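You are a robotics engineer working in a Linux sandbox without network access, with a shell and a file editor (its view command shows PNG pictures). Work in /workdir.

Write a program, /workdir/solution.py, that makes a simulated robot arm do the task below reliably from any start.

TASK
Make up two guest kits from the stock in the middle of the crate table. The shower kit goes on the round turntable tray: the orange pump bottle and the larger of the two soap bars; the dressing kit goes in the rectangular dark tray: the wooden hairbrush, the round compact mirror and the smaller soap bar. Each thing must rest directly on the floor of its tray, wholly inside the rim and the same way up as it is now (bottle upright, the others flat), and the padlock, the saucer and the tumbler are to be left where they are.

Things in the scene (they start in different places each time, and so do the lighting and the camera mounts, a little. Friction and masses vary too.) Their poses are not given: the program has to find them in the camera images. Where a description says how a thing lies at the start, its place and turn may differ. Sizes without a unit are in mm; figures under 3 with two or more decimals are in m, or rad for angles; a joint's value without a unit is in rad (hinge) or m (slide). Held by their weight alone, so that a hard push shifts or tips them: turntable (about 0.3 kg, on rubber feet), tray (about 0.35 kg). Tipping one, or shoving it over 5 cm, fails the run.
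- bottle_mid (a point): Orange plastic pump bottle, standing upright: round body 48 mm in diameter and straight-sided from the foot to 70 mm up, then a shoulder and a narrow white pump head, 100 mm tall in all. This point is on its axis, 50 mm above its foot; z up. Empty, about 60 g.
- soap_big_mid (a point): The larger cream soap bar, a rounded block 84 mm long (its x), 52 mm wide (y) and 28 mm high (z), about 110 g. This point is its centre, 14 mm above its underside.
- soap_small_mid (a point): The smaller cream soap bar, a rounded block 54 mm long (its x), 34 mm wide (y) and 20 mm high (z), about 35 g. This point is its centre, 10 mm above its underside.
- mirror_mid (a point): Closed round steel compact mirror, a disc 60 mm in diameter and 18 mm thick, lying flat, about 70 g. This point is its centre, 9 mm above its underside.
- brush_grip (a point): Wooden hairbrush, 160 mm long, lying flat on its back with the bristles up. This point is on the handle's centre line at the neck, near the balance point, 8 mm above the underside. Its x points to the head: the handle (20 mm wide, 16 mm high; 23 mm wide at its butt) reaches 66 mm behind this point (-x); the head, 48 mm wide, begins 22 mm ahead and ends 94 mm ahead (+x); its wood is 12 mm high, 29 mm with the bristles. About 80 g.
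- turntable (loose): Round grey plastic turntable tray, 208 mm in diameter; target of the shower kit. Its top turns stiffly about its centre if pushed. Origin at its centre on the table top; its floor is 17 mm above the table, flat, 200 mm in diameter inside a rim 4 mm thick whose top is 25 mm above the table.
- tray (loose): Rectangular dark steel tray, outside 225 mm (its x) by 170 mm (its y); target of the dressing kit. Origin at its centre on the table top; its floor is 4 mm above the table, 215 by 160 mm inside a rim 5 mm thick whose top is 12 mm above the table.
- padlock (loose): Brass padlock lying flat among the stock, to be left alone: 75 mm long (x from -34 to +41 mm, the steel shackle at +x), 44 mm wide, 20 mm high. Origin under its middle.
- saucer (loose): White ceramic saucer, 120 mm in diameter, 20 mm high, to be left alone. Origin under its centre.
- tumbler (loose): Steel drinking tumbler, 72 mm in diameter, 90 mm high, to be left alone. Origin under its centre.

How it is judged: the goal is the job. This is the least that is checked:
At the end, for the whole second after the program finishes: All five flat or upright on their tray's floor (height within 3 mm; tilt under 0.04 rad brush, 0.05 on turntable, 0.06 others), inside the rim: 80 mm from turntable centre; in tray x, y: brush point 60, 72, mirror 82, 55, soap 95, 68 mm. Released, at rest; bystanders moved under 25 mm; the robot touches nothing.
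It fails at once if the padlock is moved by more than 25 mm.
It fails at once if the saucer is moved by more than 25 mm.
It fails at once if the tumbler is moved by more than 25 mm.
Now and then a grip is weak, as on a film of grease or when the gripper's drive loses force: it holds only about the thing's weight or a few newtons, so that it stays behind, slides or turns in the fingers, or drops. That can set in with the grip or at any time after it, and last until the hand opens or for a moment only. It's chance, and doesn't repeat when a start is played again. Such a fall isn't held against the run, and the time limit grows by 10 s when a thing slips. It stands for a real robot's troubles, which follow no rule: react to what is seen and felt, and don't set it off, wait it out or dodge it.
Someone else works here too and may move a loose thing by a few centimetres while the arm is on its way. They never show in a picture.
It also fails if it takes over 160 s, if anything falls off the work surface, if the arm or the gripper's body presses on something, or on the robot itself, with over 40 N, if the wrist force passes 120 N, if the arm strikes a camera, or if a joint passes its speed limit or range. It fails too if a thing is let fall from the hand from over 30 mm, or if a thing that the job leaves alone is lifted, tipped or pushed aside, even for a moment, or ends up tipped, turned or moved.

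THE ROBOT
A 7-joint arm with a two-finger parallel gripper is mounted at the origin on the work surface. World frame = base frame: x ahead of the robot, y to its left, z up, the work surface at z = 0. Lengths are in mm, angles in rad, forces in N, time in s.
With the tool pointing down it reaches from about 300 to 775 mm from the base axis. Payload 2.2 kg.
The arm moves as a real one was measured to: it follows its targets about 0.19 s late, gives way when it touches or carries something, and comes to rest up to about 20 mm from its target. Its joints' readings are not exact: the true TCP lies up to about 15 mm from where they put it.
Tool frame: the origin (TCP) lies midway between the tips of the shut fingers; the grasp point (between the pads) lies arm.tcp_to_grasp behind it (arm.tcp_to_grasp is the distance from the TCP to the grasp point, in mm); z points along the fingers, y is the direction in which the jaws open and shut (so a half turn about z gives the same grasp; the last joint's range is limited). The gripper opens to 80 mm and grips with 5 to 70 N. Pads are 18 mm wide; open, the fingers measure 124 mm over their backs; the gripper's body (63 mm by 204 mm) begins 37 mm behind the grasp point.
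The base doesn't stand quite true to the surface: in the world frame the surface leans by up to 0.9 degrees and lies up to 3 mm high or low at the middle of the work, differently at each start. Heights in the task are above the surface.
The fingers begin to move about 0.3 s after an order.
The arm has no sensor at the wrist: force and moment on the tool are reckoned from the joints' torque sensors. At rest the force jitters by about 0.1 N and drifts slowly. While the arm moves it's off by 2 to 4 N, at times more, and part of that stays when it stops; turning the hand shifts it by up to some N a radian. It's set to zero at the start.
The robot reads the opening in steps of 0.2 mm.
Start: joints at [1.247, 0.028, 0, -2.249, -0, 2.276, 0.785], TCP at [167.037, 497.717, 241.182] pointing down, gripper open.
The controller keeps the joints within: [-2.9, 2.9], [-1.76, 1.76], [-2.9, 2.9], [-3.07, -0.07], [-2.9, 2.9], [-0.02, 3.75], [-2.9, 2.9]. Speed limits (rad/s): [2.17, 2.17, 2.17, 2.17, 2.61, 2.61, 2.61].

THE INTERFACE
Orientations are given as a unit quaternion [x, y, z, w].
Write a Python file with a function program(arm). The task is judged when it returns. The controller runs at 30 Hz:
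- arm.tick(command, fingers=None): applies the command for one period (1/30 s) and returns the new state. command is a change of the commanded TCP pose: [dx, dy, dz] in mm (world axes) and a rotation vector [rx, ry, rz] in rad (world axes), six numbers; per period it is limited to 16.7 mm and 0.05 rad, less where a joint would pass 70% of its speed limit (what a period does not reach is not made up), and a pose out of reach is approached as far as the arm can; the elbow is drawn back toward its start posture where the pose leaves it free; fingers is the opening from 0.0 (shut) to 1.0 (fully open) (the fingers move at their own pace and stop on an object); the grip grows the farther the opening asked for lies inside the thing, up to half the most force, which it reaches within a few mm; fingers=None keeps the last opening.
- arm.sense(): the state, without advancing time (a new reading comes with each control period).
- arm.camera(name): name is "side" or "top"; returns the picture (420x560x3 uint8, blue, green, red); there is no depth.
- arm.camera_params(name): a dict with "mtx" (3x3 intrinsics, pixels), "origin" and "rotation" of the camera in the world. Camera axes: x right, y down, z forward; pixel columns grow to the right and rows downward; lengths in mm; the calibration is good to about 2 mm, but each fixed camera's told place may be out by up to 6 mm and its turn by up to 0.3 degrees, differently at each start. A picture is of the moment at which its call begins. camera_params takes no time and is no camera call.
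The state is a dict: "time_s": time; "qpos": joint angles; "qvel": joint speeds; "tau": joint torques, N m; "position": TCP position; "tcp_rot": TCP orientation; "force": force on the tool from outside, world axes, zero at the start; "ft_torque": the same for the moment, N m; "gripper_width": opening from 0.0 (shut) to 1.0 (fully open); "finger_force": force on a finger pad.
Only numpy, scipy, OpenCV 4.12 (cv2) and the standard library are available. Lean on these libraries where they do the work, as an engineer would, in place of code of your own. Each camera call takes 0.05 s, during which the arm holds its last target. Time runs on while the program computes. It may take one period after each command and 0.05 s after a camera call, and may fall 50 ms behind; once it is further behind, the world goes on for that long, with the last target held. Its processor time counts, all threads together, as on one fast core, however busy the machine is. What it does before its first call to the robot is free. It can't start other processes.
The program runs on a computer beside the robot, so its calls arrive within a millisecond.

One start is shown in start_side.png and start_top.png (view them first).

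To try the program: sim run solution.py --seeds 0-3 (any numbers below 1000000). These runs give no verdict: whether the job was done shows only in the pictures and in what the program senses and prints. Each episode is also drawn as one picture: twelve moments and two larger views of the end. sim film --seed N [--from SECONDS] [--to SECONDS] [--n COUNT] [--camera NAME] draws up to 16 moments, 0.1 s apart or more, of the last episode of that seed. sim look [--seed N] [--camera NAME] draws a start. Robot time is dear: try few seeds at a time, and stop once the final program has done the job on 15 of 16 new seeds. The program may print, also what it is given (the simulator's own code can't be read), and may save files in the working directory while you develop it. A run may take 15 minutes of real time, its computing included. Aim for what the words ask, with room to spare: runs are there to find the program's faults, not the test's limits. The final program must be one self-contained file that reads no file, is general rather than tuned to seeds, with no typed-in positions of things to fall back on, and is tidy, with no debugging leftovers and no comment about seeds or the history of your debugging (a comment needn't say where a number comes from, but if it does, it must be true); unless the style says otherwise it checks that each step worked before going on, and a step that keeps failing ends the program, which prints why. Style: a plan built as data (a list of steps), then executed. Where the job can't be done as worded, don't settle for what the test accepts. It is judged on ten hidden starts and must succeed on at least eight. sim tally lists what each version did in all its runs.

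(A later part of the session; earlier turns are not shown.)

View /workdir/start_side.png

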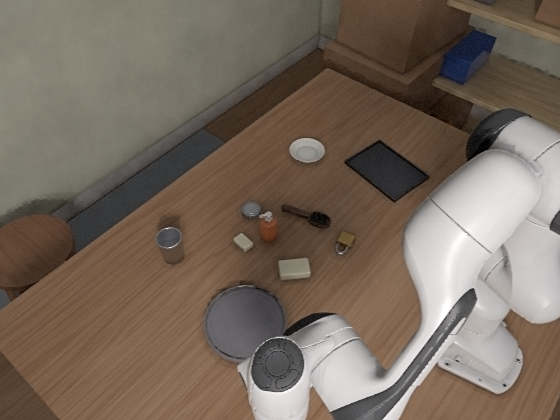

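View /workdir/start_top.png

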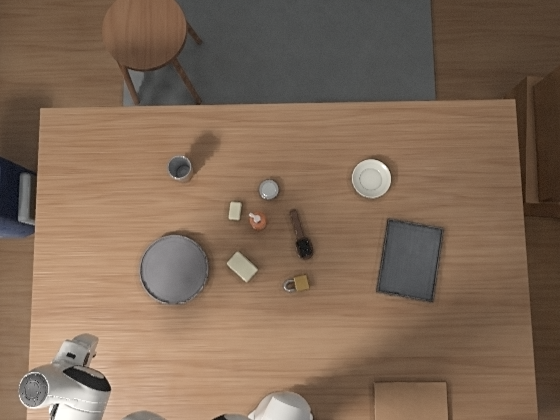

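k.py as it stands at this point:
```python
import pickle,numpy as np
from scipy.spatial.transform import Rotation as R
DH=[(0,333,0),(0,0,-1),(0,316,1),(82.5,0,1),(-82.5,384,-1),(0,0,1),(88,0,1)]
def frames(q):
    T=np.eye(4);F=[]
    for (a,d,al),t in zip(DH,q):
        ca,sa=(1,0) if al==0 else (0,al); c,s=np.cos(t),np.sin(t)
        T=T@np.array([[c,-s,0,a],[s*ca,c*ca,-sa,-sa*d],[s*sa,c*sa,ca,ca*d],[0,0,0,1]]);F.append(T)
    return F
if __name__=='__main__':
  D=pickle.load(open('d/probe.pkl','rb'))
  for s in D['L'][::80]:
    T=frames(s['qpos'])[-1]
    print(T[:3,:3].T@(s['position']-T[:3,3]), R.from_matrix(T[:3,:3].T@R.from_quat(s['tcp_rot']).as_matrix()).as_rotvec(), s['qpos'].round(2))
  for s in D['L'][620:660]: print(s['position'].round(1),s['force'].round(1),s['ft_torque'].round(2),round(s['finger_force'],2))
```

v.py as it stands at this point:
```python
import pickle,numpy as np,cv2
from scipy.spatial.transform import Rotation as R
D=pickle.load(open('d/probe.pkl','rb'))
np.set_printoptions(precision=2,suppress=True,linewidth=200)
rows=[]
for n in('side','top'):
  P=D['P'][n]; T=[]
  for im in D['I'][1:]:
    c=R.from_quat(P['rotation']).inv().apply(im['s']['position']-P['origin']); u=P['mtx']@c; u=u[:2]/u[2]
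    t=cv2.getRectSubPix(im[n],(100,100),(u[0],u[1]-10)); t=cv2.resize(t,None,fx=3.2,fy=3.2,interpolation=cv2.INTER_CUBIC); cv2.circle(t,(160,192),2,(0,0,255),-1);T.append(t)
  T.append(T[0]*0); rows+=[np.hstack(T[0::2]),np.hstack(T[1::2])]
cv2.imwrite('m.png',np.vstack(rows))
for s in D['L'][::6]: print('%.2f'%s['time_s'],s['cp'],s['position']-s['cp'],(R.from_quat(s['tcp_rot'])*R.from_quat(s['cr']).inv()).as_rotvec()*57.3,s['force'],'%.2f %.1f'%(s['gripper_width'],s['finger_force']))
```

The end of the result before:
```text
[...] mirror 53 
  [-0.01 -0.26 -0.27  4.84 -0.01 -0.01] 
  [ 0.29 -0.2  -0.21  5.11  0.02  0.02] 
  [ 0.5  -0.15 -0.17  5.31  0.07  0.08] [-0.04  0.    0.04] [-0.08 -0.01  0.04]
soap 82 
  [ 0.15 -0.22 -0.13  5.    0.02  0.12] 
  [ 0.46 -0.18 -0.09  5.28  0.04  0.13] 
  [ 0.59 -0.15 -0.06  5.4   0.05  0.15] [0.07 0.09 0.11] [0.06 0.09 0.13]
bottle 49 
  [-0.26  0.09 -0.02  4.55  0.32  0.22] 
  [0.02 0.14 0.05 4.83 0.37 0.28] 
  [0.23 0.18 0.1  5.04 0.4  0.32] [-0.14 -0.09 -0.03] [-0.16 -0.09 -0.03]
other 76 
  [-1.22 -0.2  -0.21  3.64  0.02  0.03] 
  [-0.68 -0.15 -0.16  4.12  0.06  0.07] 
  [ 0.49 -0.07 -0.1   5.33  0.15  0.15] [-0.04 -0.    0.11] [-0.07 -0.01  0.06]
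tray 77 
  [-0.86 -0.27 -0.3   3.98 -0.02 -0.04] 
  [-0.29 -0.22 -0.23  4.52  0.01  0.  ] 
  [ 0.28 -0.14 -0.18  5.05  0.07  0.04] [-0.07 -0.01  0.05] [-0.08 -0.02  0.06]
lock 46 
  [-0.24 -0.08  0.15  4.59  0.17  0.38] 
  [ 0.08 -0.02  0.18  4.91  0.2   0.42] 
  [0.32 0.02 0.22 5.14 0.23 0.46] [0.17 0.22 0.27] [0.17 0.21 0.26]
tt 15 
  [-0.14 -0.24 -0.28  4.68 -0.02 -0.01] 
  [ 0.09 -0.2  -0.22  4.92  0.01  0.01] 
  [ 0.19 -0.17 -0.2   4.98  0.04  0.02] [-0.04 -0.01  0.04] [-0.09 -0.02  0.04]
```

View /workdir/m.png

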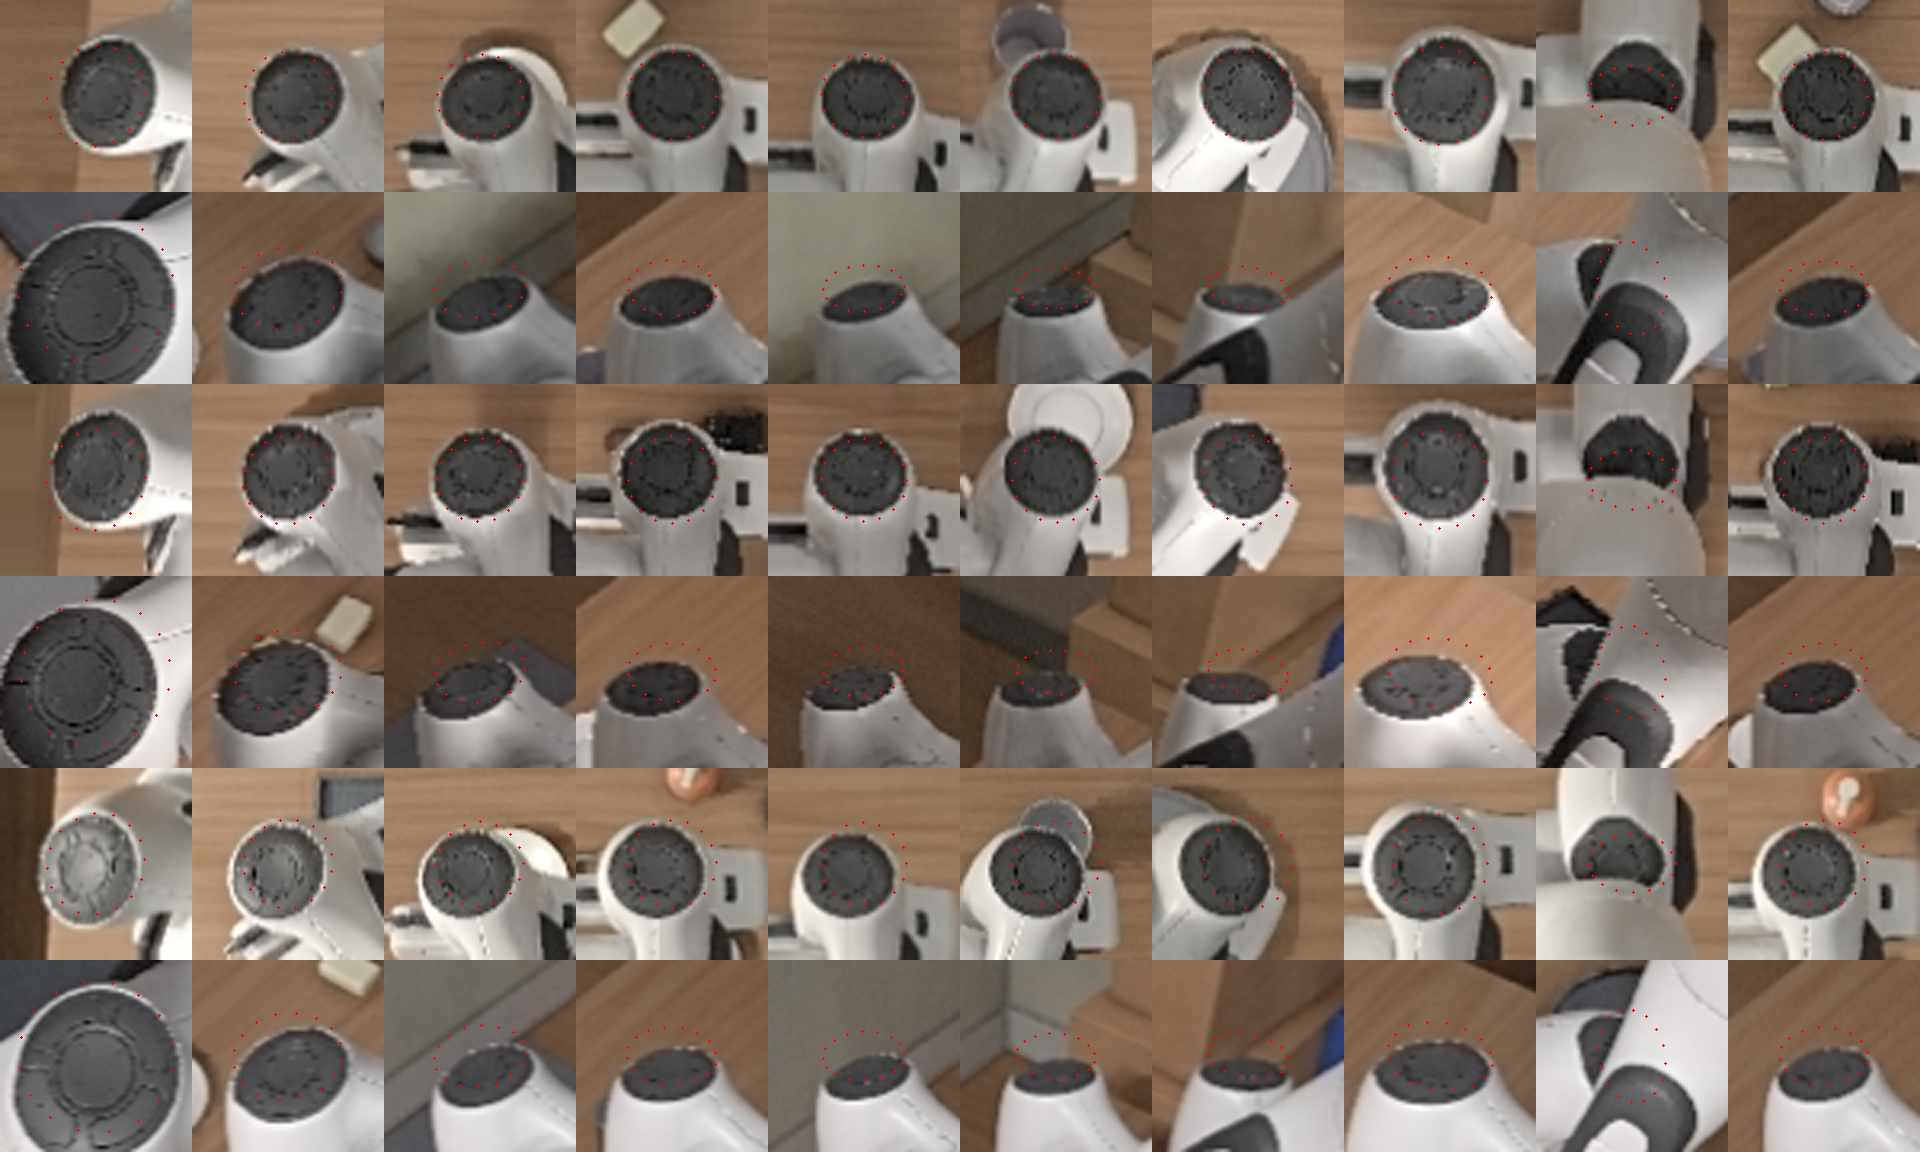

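```bash
cd /workdir; cat > capfit.py <<'E'
import pickle,numpy as np,cv2,glob
from k import frames
from scipy.spatial.transform import Rotation as R
from scipy import optimize,ndimage
np.set_printoptions(precision=2,suppress=True,linewidth=200)
def proj(P,X,d=np.zeros(6)):
    c=(R.from_rotvec(d[3:])*R.from_quat(P['rotation'])).inv().apply(X-P['origin']-d[:3]); u=c@P['mtx'].T; return u[...,:2]/u[...,2:]
t=np.linspace(0,2*np.pi,48,endpoint=False)
def ring(q,g):
    T=frames(q)[5]; p=R.from_rotvec([g[3],0,g[4]]).apply(np.c_[g[5]*np.cos(t),0*t,g[5]*np.sin(t)])+g[:3]
    return T[:3,3]+p@T[:3,:3].T
def edges(G,u):
    c=u.mean(0); tg=np.roll(u,-1,0)-np.roll(u,1,0); n=np.c_[tg[:,1],-tg[:,0]]; n/=np.linalg.norm(n,axis=1)[:,None]; n*=np.sign(((u-c)*n).sum())
    f=lambda p: ndimage.map_coordinates(G,[p[...,1],p[...,0]],order=1)
    S=np.mgrid[-10:10.1:.5,-10:10.1:.5].reshape(2,-1).T[:,None]
    sc=np.clip(f(u+S+n)-f(u+S-n),-30,50).mean(1); u=u+S[sc.argmax()]
    r=np.arange(-2.5,2.51,.1); p=u[:,None]+r[None,:,None]*n[:,None]
    g=f(p+.7*n[:,None])-f(p-.7*n[:,None]); k=g.argmax(1)
    return u+r[k,None]*n,n,g.max(1)
DS=[pickle.load(open(f,'rb')) for f in sorted(glob.glob('d/p2*'))+['d/probe.pkl']]
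g=np.array([88,75,0,-.25,0,31.5])
for it in range(3):
  OBS=[]
  for i,D in enumerate(DS):
    for j,im in enumerate(D['I']):
      for n in('top','side'):
        if i<3 and (j==8 or (n=='side' and j==6)) or (i==3 and j%2==0 and j): continue
        if it==0 and n=='side' and j==0: continue
        G=cv2.cvtColor(im[n],cv2.COLOR_BGR2GRAY).astype(float)
        OBS.append((i,n,im['s']['qpos'],*edges(G,proj(D['P'][n],ring(im['s']['qpos'],g)))))
  sig=np.r_[[.005]*7,[3.5]*3,[.002]*3,[3.5]*3,[.002]*3]
  def res(x,full=False):
    out=[];
    for i,n,q,e,nn,w in OBS:
        th=x[6+19*i:25+19*i]*sig
        u=proj(DS[i]['P'][n],ring(q+th[:7],x[:6]),th[7:13] if n=='top' else th[13:])
        r=((u-e)*nn).sum(1); m=w>20
        if full: print(i,n,np.linalg.lstsq(nn[m],r[m])[0],r[m].std().round(2),m.sum())
        out.append(r[m]/1.2)
    return np.r_[np.concatenate(out),x[6:]]
  s=optimize.least_squares(res,np.r_[g,np.zeros(76)],x_scale='jac'); g=s.x[:6]; print(g,s.cost,np.sqrt(np.diag(np.linalg.inv(s.jac.T@s.jac)))[:6])
res(s.x,True); print(s.x[6:].reshape(4,-1))
E
python3 capfit.py
```

```text
[90.37 63.68  0.69 -0.04 -0.16 33.41] 549.4522091268998 [0.65 1.81 0.73 0.01 0.01 0.08]
[91.46 66.73  0.4   0.   -0.2  34.22] 410.2846793701293 [0.6  1.73 0.72 0.   0.01 0.07]
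[89.41 69.47 -0.37  0.01 -0.21 34.14] 210.7560816616049 [0.6  1.73 0.72 0.   0.01 0.07]
0 top [-0.16  0.09] 0.34 48
0 side [ 0.15 -0.23] 0.64 48
0 top [-0.03 -0.03] 0.32 48
0 side [-0.29 -0.05] 0.33 48
0 top [0.04 0.17] 0.25 48
0 side [-0.54  0.16] 0.43 47
0 top [ 0.01 -0.13] 0.3 48
0 side [ 0.56 -0.03] 0.38 48
0 top [0.11 0.15] 0.26 48
0 side [-0.3   0.21] 0.37 48
0 top [0.01 0.24] 0.31 48
0 side [ 0.27 -0.22] 0.7 38
0 top [ 0.   -0.08] 0.29 48
0 top [ 0.04 -0.29] 0.44 48
0 side [0.31 0.2 ] 0.34 48
0 top [-0.01 -0.12] 0.22 48
0 side [-0.24  0.04] 0.22 48
1 top [-0.14  0.16] 0.38 48
1 side [-0.01 -0.22] 0.61 48
1 top [ 0.01 -0.  ] 0.3 48
1 side [-0.07  0.21] 0.33 48
1 top [0.06 0.12] 0.36 48
1 side [-0.5  0.1] 0.45 42
1 top [-0.02 -0.19] 0.34 48
1 side [ 0.56 -0.05] 0.41 48
1 top [0.1  0.09] 0.32 48
1 side [-0.06  0.24] 0.24 30
1 top [-0.05  0.14] 0.25 48
1 side [ 0.08 -0.32] 0.46 35
1 top [ 0.06 -0.07] 0.38 48
1 top [-0.03 -0.17] 0.45 48
1 side [0.37 0.17] 0.37 48
1 top [ 0.05 -0.03] 0.29 48
1 side [-0.33 -0.04] 0.31 48
2 top [-0.13  0.01] 0.3 45
2 side [ 0.09 -0.07] 0.66 48
2 top [0.06 0.02] 0.31 48
2 side [-0.08 -0.08] 0.32 48
2 top [0.06 0.12] 0.27 48
2 side [-0.46  0.18] 0.38 48
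2 top [-0.06 -0.02] 0.27 48
2 side [ 0.46 -0.07] 0.4 48
2 top [0.09 0.07] 0.24 48
2 side [-0.27  0.04] 0.34 48
2 top [-0.    0.08] 0.25 48
2 side [0.16 0.02] 0.61 45
2 top [ 0.17 -0.05] 0.22 48
2 top [-0.04 -0.28] 0.4 48
2 side [0.23 0.21] 0.32 48
2 top [-0.06  0.02] 0.27 48
2 side [-0.22 -0.12] 0.28 48
3 top [0.04 0.04] 0.32 48
3 side [-0.06  0.08] 0.65 48
3 top [-0.03 -0.01] 0.29 48
3 side [0.09 0.14] 0.35 48
3 top [0.07 0.06] 0.29 48
3 side [ 0.14 -0.05] 0.27 48
3 top [ 0.08 -0.02] 0.19 48
3 side [ 0.11 -0.12] 0.23 48
3 top [-0.15 -0.01] 0.26 48
3 side [ 0.24 -0.13] 0.42 38
3 top [ 0.06 -0.03] 0.29 48
3 side [-0.03  0.13] 0.25 48
3 top [-0.06 -0.01] 0.44 48
3 side [-0.87 -0.34] 1.26 30
[[-0.48  1.87  0.76 -0.58 -0.15 -0.47  0.    0.6   0.37 -0.05  0.9   0.66 -0.39  0.06 -0.72 -0.74  1.26  0.06  0.52]
 [-0.2   1.39  0.72 -0.52 -0.32  0.22 -0.   -0.6  -0.38 -0.22  0.13  1.47  0.37 -1.62 -0.88  0.04 -0.7   0.27 -0.84]
 [-0.24  2.18  0.7  -1.07 -0.29 -0.16 -0.    1.37 -1.84  0.59 -1.32 -0.08 -0.52 -0.52  0.54  0.33  0.56 -0.9   0.78]
 [ 0.14  1.75 -0.   -1.21  0.42  0.41  0.   -0.74 -0.54 -0.63 -0.27  0.59  0.59  0.03  0.76  0.33 -1.64 -1.78 -0.51]]
```

```bash
cd /workdir; cat > fr.py <<'E'
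import pickle,numpy as np
from k import frames
from scipy.spatial.transform import Rotation as R
from scipy import optimize
np.set_printoptions(precision=4,suppress=True,linewidth=200)
L=pickle.load(open('d/probe.pkl','rb'))['L']
t=np.array([s['time_s'] for s in L]); 
def jac(q):
    F=frames(q); p=F[6][:3,3]+219.2*F[6][:3,2]
    return np.array([np.r_[np.cross(T[:3,2],p-T[:3,3]),T[:3,2]] for T in F]).T
J=np.array([jac(s['qpos']) for s in L]); V=np.array([s['qvel'] for s in L]); A=np.gradient(V,t,axis=0)
E=np.array([np.r_[s['cp']-s['position'],(R.from_quat(s['cr'])*R.from_quat(s['tcp_rot']).inv()).as_rotvec()] for s in L])
W=np.array([1,1,1,300,300,300.])
# stuck joints keep their last sign
S=np.zeros_like(V)
for i in range(1,len(V)): S[i]=np.where(np.abs(V[i])>.008,np.sign(V[i]),S[i-1])
ok=(np.array([s['finger_force'] for s in L])==0)&(np.abs(V).max(1)>.03)
X=np.concatenate([J*S[:,None],J*V[:,None],J*A[:,None],J],2)*W[:,None]
c=np.linalg.lstsq(X[ok].reshape(-1,28),(E*W)[ok].ravel())[0]; print(c.reshape(4,7)); print(((X@c)-E*W)[ok].std(0))
for i in list(range(560,600,5))+list(range(650,700,5)): print(t[i].round(2),V[i].round(3),(np.linalg.pinv(J[i])@E[i]))
E
python3 fr.py
sed -e 's/OBS.append((i,n,im\[.s.\]\[.qpos.\],/OBS.append((i,n,(im["s"]["qpos"]+(n=="side")*.05*im["s"]["qvel"],im["s"]["tau"]),/' -e 's/ring(q+th\[:7\],x\[:6\])/ring(q[0]-x[-1]*1e-4*q[1]+th[:7],x[:6])/' -e 's/x\[6:\]\]/x[6:-1]]/' -e 's/np.zeros(76)/np.zeros(77)/' -e 's/s.x\[6:\].reshape(4,-1)/s.x[6:-1].reshape(4,-1),s.x[-1]/' -e 's/range(3)/range(5)/' -e 's/\[88,75,0,-.25,0,31.5\]/[89,69,0,0,-.21,34]/' capfit.py > capfit2.py; python3 capfit2.py | awk 'NR<22||NR>66'
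```

```text
[[ 0.0021  0.0032  0.0007 -0.0015  0.0039  0.0058  0.0076]
 [ 0.1696  0.2575  0.1736  0.2587  0.222   0.2848  0.1966]
 [ 0.0193  0.0239  0.0158  0.0199  0.0085  0.0121  0.0124]
 [ 0.0032 -0.0038 -0.0033  0.006   0.0058 -0.0125  0.0009]]
[3.4354 2.0398 3.5646 2.2444 3.3029 1.9711]
19.8 [ 0.012 -0.    -0.012  0.     0.001 -0.    -0.   ] [ 0.0105  0.0256 -0.0084  0.0065 -0.0161  0.0305  0.0271]
19.97 [ 0.013  0.057 -0.013 -0.     0.     0.069 -0.001] [ 0.0114  0.041  -0.0097  0.0096 -0.0174  0.0415  0.0281]
20.13 [ 0.012  0.106 -0.012 -0.    -0.     0.106  0.   ] [ 0.0135  0.0462 -0.0119  0.0132 -0.018   0.042   0.0285]
20.3 [ 0.012  0.118 -0.014  0.007  0.001  0.107 -0.001] [ 0.0162  0.0468 -0.0142  0.0169 -0.0176  0.0393  0.0283]
20.47 [ 0.012  0.119 -0.012  0.024 -0.     0.094 -0.   ] [ 0.0186  0.0467 -0.0161  0.0183 -0.0163  0.0382  0.0274]
20.63 [ 0.012  0.118 -0.012  0.027  0.001  0.088 -0.   ] [ 0.0205  0.0467 -0.0174  0.0184 -0.0145  0.0382  0.0262]
20.8 [ 0.011  0.118 -0.011  0.027 -0.     0.089  0.   ] [ 0.022   0.0467 -0.0183  0.0184 -0.0124  0.0382  0.0247]
20.97 [ 0.01   0.119 -0.01   0.028  0.001  0.089  0.001] [ 0.023   0.0465 -0.0188  0.0186 -0.0101  0.038   0.023 ]
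22.9 [-0.    -0.004 -0.     0.007 -0.     0.005  0.   ] [ 0.0184 -0.0276 -0.012  -0.0008  0.0002 -0.0184  0.0143]
23.07 [ 0.    -0.048 -0.001 -0.001  0.001 -0.     0.   ] [ 0.0177 -0.0435 -0.0113 -0.0082  0.0003 -0.0326  0.0142]
23.23 [-0.    -0.076 -0.    -0.001 -0.    -0.02  -0.   ] [ 0.0173 -0.0524 -0.011  -0.0131  0.0002 -0.0467  0.0143]
23.4 [-0.    -0.097  0.     0.002  0.001 -0.095 -0.001] [ 0.0165 -0.0571 -0.0104 -0.0177 -0.0004 -0.0504  0.0148]
23.57 [-0.    -0.107 -0.     0.     0.001 -0.107  0.001] [ 0.0154 -0.059  -0.0095 -0.0219 -0.0012 -0.0484  0.0153]
23.73 [ 0.    -0.101 -0.001 -0.015 -0.001 -0.075 -0.001] [ 0.0149 -0.0452 -0.0092 -0.0213 -0.0024 -0.0353  0.0161]
23.9 [ 0.    -0.037  0.001 -0.02  -0.001 -0.008 -0.   ] [ 0.0148 -0.0339 -0.0093 -0.0175 -0.0031 -0.0295  0.0166]
24.07 [-0.    -0.002 -0.001 -0.006  0.    -0.001  0.   ] [ 0.0148 -0.0317 -0.0093 -0.0153 -0.0032 -0.0294  0.0167]
[88.9  69.42 -0.16  0.01 -0.21 33.93] 130.9637889451669 [0.66 1.76 0.73 0.   0.01 0.08]
[88.95 70.44 -0.25  0.01 -0.21 34.1 ] 174.42743103918292 [0.62 1.72 0.73 0.   0.01 0.07]
[88.87 70.52 -0.26  0.01 -0.21 34.11] 178.13285938822656 [0.62 1.72 0.73 0.   0.01 0.07]
[88.79 70.61 -0.22  0.01 -0.21 34.09] 182.66995177019515 [0.62 1.72 0.73 0.   0.01 0.07]
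[88.86 70.46 -0.28  0.01 -0.21 34.1 ] 180.65240133812546 [0.62 1.72 0.73 0.   0.01 0.07]
0 top [-0.08 -0.01] 0.34 48
0 side [ 0.17 -0.09] 0.62 48
0 top [ 0.03 -0.09] 0.32 48
0 side [-0.24 -0.01] 0.32 48
0 top [-0.04  0.11] 0.24 48
0 side [-0.23 -0.07] 0.32 48
0 top [ 0.06 -0.11] 0.3 48
0 side [0.05 0.  ] 0.22 48
0 top [0.03 0.05] 0.23 48
0 side [-0.08  0.09] 0.31 48
0 top [-0.01  0.19] 0.29 48
0 side [0.2  0.07] 0.62 38
0 top [-0.03 -0.09] 0.28 48
0 top [0.05 0.04] 0.35 48
0 side [0.05 0.  ] 0.26 48
0 top [-0.02 -0.1 ] 0.22 48
3 top [ 0.02 -0.03] 0.28 48
3 side [0.02 0.11] 0.25 48
3 top [-0.07 -0.07] 0.46 48
3 side [-1.12 -0.51] 1.22 29
[[-0.22  1.06  0.47 -0.46 -0.06 -0.49  0.    0.15  0.44  0.02  0.75  0.33 -0.5   0.15 -1.07 -0.56  1.04 -0.05  0.54]
 [ 0.05  0.62  0.4  -0.38 -0.31  0.21 -0.   -1.05 -0.27 -0.14 -0.06  1.12  0.16 -1.56 -1.25  0.24 -0.88  0.2  -0.73]
 [-0.02  1.4   0.4  -1.07 -0.28 -0.19  0.    0.89 -1.81  0.56 -1.43 -0.44 -0.66 -0.43  0.18  0.35  0.23 -0.93  0.87]
 [ 0.03  1.28  0.15 -1.09  0.34  0.46 -0.   -0.85 -0.61 -0.7  -0.22  0.62  0.58  0.03  0.49  0.37 -1.71 -1.76 -0.44]] 0.5761837305518999
Traceback (most recent call last):
  File "/workdir/fr.py", line 20, in <module>
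    for i in list(range(560,600,5))+list(range(650,700,5)): print(t[i].round(2),V[i].round(3),(np.linalg.pinv(J[i])@E[i]))
                                                                  ~^^^
IndexError: index 690 is out of bounds for axis 0 with size 687
```

```bash
cd /workdir; sed -i '/^X=np.conc/,$d' fr.py; cat >> fr.py <<'E'
def fit(p,show=False):
    Kq=np.array([40,30,50,25,35,25,10.])*np.exp(p[0]); Kx=np.r_[[.75e-3*np.exp(p[1])]*3,[15*np.exp(p[2])]*3]
    C=J@np.linalg.inv(np.diag(Kq)+J.transpose(0,2,1)@(Kx[:,None]*J))
    X=np.concatenate([C*S[:,None],C*V[:,None],(J@V[...,None]),(J@A[...,None]),C*A[:,None]],2)*W[:,None]
    c=np.linalg.lstsq(X[ok].reshape(-1,X.shape[2]),(E*W)[ok].ravel())[0]; r=((X@c)-E*W)[ok]
    if show: print(np.exp(p),c[:7],c[7:14],c[14:16],c[16:],r.std(0),sep='\n')
    return r.ravel()
fit(np.zeros(3),True); s=optimize.least_squares(lambda p:fit(np.r_[0,p]),np.zeros(2)); fit(np.r_[0,s.x],True)
E
python3 fr.py
```

```text
[1. 1. 1.]
[ 0.5283  0.4476  0.0252  0.8821 -0.0326  0.1831  0.2088]
[-3.5604  1.932  -1.04    5.2429  8.4545  0.3474  0.4524]
[0.1815 0.0161]
[ 1.4308  1.0589 -0.2519  0.5367 -0.7503 -0.3803 -0.0968]
[3.1008 1.7331 3.1811 1.9108 2.6685 2.1117]
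[1.     0.2972 0.0384]
[0.1592 0.1438 0.0275 0.2843 0.0152 0.1423 0.0869]
[6.6223 3.5187 5.3857 6.5512 5.9799 1.6707 0.7303]
[0.1303 0.0108]
[ 1.1749  0.8492  0.8965  0.6705 -0.0578 -0.058   0.0193]
[2.6601 1.9374 3.1036 1.995  3.0274 2.1105]
```

```bash
cd /workdir; cat > probe3.py <<'E'
import numpy as np, pickle
from scipy.spatial.transform import Rotation as R
def down(yaw): return R.from_euler('z',yaw)*R.from_euler('x',np.pi)
def program(arm):
    s=arm.sense(); L=[]; az=1.15; u=np.array([np.cos(az),np.sin(az),0]); Rd=down(az)
    arm.tick(np.r_[0,0,0,(Rd*R.from_quat(s['tcp_rot']).inv()).as_rotvec()/3]);arm.tick(np.r_[0,0,0,(Rd*R.from_quat(s['tcp_rot']).inv()).as_rotvec()/3]);arm.tick(np.r_[0,0,0,(Rd*R.from_quat(s['tcp_rot']).inv()).as_rotvec()/3])
    C=dict(ref=s['position'].copy(),cmd=np.r_[s['position'],0,0,0],I=np.zeros(6))
    def tick(p,kp=0,ki=0,ff=0,tag=''):
        s=arm.sense(); e=np.r_[p-s['position'],(Rd*R.from_quat(s['tcp_rot']).inv()).as_rotvec()]; e[2]=0
        C['I']+=ki*e; c=np.r_[p+ff*u,0,0,0]+C['I']+kp*e; s=arm.tick(c-C['cmd']); C['cmd']=c; C['ref']=p
        L.append(dict(s,ref=p,cmd=c,tag=tag,e=e))
    def line(p,T,smooth=False,**k):
        p0=C['ref']
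        for a in np.linspace(0,1,int(30*T)+1)[1:]:
            if smooth: a=a*a*(3-2*a)
            tick(p0+(p-p0)*a,**k)
    Z=np.array([0,0,1.])
    for r in (430,560,690):
        for kp,ki,ff in ((0,0,0),(.8,.1,0),(.8,.1,4)):
            C['I']*=0; line(u*r+100*Z,1.2 if kp==0 else .3,True); line(C['ref'],.3)
            k=dict(kp=kp,ki=ki,tag='%d %.1f %.2f %d'%(r,kp,ki,ff))
            line(u*r+25*Z,1.6,ff=ff,**k); line(C['ref'],.4,ff=ff,**k); line(u*r+100*Z,.9,ff=-ff,**k)
    pickle.dump(L,open('/workdir/d/p3.pkl','wb'))
E
sim run probe3.py --seeds 0; cat > v5.py <<'E'
import pickle,numpy as np,itertools
np.set_printoptions(precision=1,suppress=True,linewidth=250)
L=pickle.load(open('d/p3.pkl','rb')); az=1.15; u=np.array([np.cos(az),np.sin(az),0]); v=np.array([-u[1],u[0],0])
for k,g in itertools.groupby(L,lambda s:s['tag']):
    if not k: continue
    g=list(g)[::4]; print(k)
    print(' z  ',np.array([s['position'][2] for s in g]))
    print(' rad',np.array([(s['position']-s['ref'])@u for s in g])); print(' tan',np.array([(s['position']-s['ref'])@v for s in g])); print(' rot',np.array([np.linalg.norm(s['e'][3:])*57 for s in g]));print(' fz ',np.array([s['force'][2] for s in g]))
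E
python3 v5.py
```

```text
seed 0: ran (35.6 s)
  peaks (forces smoothed over 0.04 s; joint_speed as a share of its limit): {'wrist_N': 0.88, 'joint_speed': 0.31}
seed 0 drawn, picture: /workdir/pics/film_7_0.png
1 run
430 0.0 0.00 0
 z   [99.8 99.9 98.2 93.1 86.3 79.2 72.6 66.4 60.3 54.2 48.1 42.1 36.1 30.3 26.9 26.4 26.7 28.7 35.4 45.6 57.8 70.1]
 rad [-0.3 -0.1  0.3 -0.  -0.6 -1.3 -2.  -2.8 -3.6 -4.6 -5.6 -6.  -6.  -6.  -5.7 -5.1 -4.3 -1.9  2.1  4.9  7.2  8.9]
 tan [3.1 3.1 3.  2.8 2.4 1.9 1.5 1.2 0.9 0.8 0.8 0.8 0.7 0.7 0.6 0.6 0.6 0.7 0.8 1.  1.2 1.4]
 rot [1.2 1.1 1.  0.9 0.9 0.9 1.  1.  1.  1.  1.  0.9 0.9 1.  1.  1.1 1.  0.9 0.7 0.8 0.8 0.8]
 fz  [ 0.5 -0.5  0.1 -0.3 -0.8  0.6  0.5  0.7 -0.2  0.9  1.3  0.1  0.9  0.7  1.2  0.  -0.4 -1.7 -1.9 -2.6 -3.8 -2.5]
430 0.8 0.10 0
 z   [94.8 93.9 91.  88.9 85.9 80.5 73.6 67.  61.  54.7 48.3 42.1 36.  30.2 26.8 26.3 26.4 28.4 35.2 45.1 57.2 69.5]
 rad [ 6.3  4.6 -0.5 -3.4 -3.9 -3.2 -3.8 -3.5 -1.8 -0.8 -0.9 -0.9 -0.6 -0.3  0.   0.6  1.   2.8  6.6  7.2  5.7  3.5]
 tan [ 1.3  0.9 -0.4 -0.8  0.1  0.6  0.1 -0.5 -0.3  0.3  0.3 -0.1 -0.4 -0.1  0.2  0.  -0.2 -0.2 -0.1  0.   0.2  0.3]
 rot [1.  0.8 0.2 0.4 0.6 0.4 0.2 0.3 0.2 0.1 0.1 0.1 0.1 0.1 0.2 0.1 0.1 0.1 0.8 0.6 0.2 0.3]
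 fz  [-1.6 -0.2 -0.7 -0.4  0.8  0.3  0.2  0.3  0.6  0.5  1.5  1.4  0.3 -0.2  0.3  0.6  0.2 -1.4 -1.8 -2.9 -2.4 -3.2]
430 0.8 0.10 4
 z   [96.2 95.6 94.6 91.1 85.7 80.  73.3 66.5 60.4 54.6 48.6 42.3 36.  30.  26.8 26.3 26.3 27.8 34.7 44.8 57.2 70. ]
 rad [ 4.7  3.4  2.2  0.2 -2.2 -1.4 -1.2 -2.4 -2.6 -1.6 -0.7 -0.4 -0.6 -0.6 -0.   0.8  0.7  1.2  3.6  3.1  1.8  1.7]
 tan [0.6 0.6 0.6 0.6 0.5 0.5 0.4 0.3 0.3 0.2 0.2 0.1 0.1 0.  0.  0.  0.  0.  0.  0.1 0.1 0.1]
 rot [0.9 0.7 0.3 0.2 0.8 0.6 0.3 0.4 0.3 0.2 0.1 0.1 0.1 0.1 0.2 0.2 0.1 0.1 0.6 0.8 0.3 0.3]
 fz  [-0.7 -0.9 -0.2  0.6  0.8  1.7  0.3  0.6  0.6  1.7  1.9  2.5  0.6  1.6  0.5  0.9  0.9 -0.8 -3.  -3.8 -2.5 -3. ]
560 0.0 0.00 0
 z   [98.2 97.9 95.3 90.  83.8 77.7 71.5 65.2 59.  52.8 46.6 40.4 34.2 28.4 25.4 25.2 25.8 28.3 35.2 45.6 57.8 70. ]
 rad [-2.1 -2.1 -3.2 -5.1 -6.6 -7.2 -7.1 -7.1 -7.1 -7.1 -7.  -7.  -7.  -7.  -6.7 -6.  -5.  -2.1  1.8  5.   7.   8.3]
 tan [0.5 0.5 0.5 0.5 0.5 0.4 0.4 0.4 0.3 0.3 0.3 0.2 0.2 0.2 0.2 0.2 0.2 0.2 0.2 0.3 0.3 0.4]
 rot [1.1 1.1 0.9 0.4 0.2 0.6 0.7 0.7 0.7 0.8 0.8 0.8 0.8 0.8 0.8 0.8 0.8 0.5 0.2 0.8 0.9 0.9]
 fz  [ 0.6  1.3  0.5  1.   0.8  0.4  0.7  1.6  1.4  1.5  0.8  1.6 -0.2  0.1  0.5  0.5 -0.1 -1.5 -3.1 -2.6 -1.1 -1.9]
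560 0.8 0.10 0
 z   [93.5 92.4 88.5 85.8 83.5 78.9 72.2 65.1 58.9 53.  46.7 40.3 34.1 28.3 25.4 25.1 25.5 27.8 35.  45.3 57.3 69.6]
 rad [ 7.6  5.6  0.3 -3.3 -4.3 -3.8 -3.6 -4.2 -3.4 -1.8 -1.1 -1.1 -1.  -0.7 -0.1  0.5  1.1  3.3  7.   8.1  6.5  4.4]
 tan [ 0.5  0.5  0.5  0.5  0.5  0.5  0.4  0.4  0.3  0.3  0.3  0.2  0.2  0.1 -0.  -0.2 -0.2 -0.2 -0.2 -0.1 -0.2 -0.1]
 rot [0.8 0.7 0.1 0.4 0.6 0.6 0.3 0.3 0.3 0.2 0.1 0.1 0.1 0.1 0.1 0.1 0.1 0.2 0.8 1.  0.4 0.4]
 fz  [-0.8 -0.6 -1.4 -0.2  1.5  0.5  0.1  0.1 -1.9  0.1  0.3  2.2  0.9 -0.1  0.3  1.7  0.2 -1.7 -2.2 -2.3 -2.1 -2.7]
560 0.8 0.10 4
 z   [95.1 94.4 93.1 89.7 84.  78.1 71.6 64.7 58.5 52.5 46.6 40.7 34.4 28.3 25.2 25.1 25.2 27.1 34.5 45.  57.1 70. ]
 rad [ 5.4  3.7  2.   0.5 -2.  -1.9 -1.  -1.7 -2.3 -2.5 -2.2 -1.2 -0.6 -0.6 -0.4  0.4  0.7  1.7  4.8  4.8  2.2  1.6]
 tan [-0.   0.   0.   0.  -0.  -0.  -0.1 -0.1 -0.2 -0.2 -0.2 -0.3 -0.3 -0.3 -0.3 -0.3 -0.3 -0.3 -0.3 -0.3 -0.2 -0.1]
 rot [1.  0.8 0.2 0.1 0.7 0.8 0.4 0.3 0.3 0.2 0.2 0.1 0.1 0.1 0.1 0.1 0.1 0.1 0.7 1.1 0.5 0.3]
 fz  [-0.2  0.   0.2  0.   0.3  0.3  2.   0.6  1.1  2.1  2.6  0.1 -1.2  0.7  1.3  1.4  1.  -0.8 -2.  -2.2 -3.7 -1.6]
690 0.0 0.00 0
 z   [97.1 96.9 94.1 88.5 81.9 75.7 69.8 63.8 57.6 51.3 45.1 38.9 32.7 26.9 24.1 24.2 25.1 28.2 35.3 46.1 58.1 70.2]
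 rad [-2.6 -2.2 -3.1 -4.7 -6.  -7.1 -7.6 -7.7 -7.7 -7.7 -7.7 -7.7 -7.7 -7.7 -7.5 -6.8 -5.7 -2.5  1.1  4.9  6.7  7.9]
 tan [0.7 0.7 0.7 0.7 0.7 0.7 0.7 0.6 0.6 0.6 0.6 0.6 0.6 0.5 0.5 0.5 0.6 0.6 0.6 0.6 0.7 0.7]
 rot [1.1 1.1 0.9 0.5 0.1 0.4 0.8 0.9 0.9 0.9 0.9 0.9 0.9 0.9 0.9 0.9 0.8 0.5 0.2 0.9 1.2 1.2]
 fz  [ 1.3  1.5  1.3  0.9  0.8  0.  -0.   0.8  1.9  1.4  2.8  0.5  2.7  0.3 -1.1 -0.5 -1.2 -2.6 -2.3 -2.  -2.8 -2.7]
690 0.8 0.10 0
 z   [93.5 92.1 87.4 83.7 81.5 77.6 71.2 63.8 57.  51.1 45.3 39.2 32.7 26.8 24.  24.1 24.9 27.8 35.  45.7 57.8 70. ]
 rad [ 8.4  6.1  1.1 -2.7 -4.  -3.8 -3.3 -3.8 -4.2 -3.6 -2.3 -1.5 -1.2 -1.  -0.5  0.3  1.2  3.7  7.   8.5  7.1  5.3]
 tan [ 0.8  0.8  0.8  0.7  0.7  0.6  0.3  0.1  0.1  0.1  0.   0.  -0.1 -0.2 -0.2 -0.2 -0.2 -0.2 -0.3 -0.3 -0.2 -0.2]
 rot [1.1 0.9 0.2 0.4 0.7 0.7 0.4 0.4 0.4 0.3 0.2 0.2 0.1 0.1 0.1 0.1 0.1 0.3 0.9 1.2 0.7 0.5]
 fz  [-0.6  0.1 -1.2  0.9  0.4  0.3  0.5  1.1  1.2  1.6  0.4 -0.1  0.2 -0.9  0.4  0.4 -0.6 -1.9 -2.6 -1.8 -1.2 -1.2]
690 0.8 0.10 4
 z   [94.8 93.9 92.4 88.8 82.8 76.6 70.3 63.5 57.2 51.1 44.9 38.7 32.9 27.2 24.2 24.  24.3 26.8 34.9 45.9 57.7 70.3]
 rad [ 6.3  4.3  2.1  0.7 -1.5 -1.9 -0.8 -1.2 -1.7 -1.9 -2.5 -3.  -2.3 -1.3 -0.6 -0.   0.6  1.7  5.   6.   3.1  1.8]
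 tan [-0.2 -0.2 -0.2 -0.2 -0.2 -0.2 -0.2 -0.3 -0.3 -0.3 -0.3 -0.3 -0.4 -0.4 -0.4 -0.4 -0.4 -0.3 -0.3 -0.2 -0.1 -0.1]
 rot [1.1 0.9 0.1 0.2 0.6 0.9 0.4 0.3 0.4 0.3 0.2 0.2 0.2 0.1 0.1 0.1 0.1 0.2 0.8 1.3 0.7 0.4]
 fz  [-2.2 -1.   0.3  1.3  0.3  0.7  0.5  1.8 -0.2  1.4  2.8  1.8  1.5  0.9  0.7  1.3 -0.1 -1.6 -1.3 -3.3 -1.5 -2.3]
```

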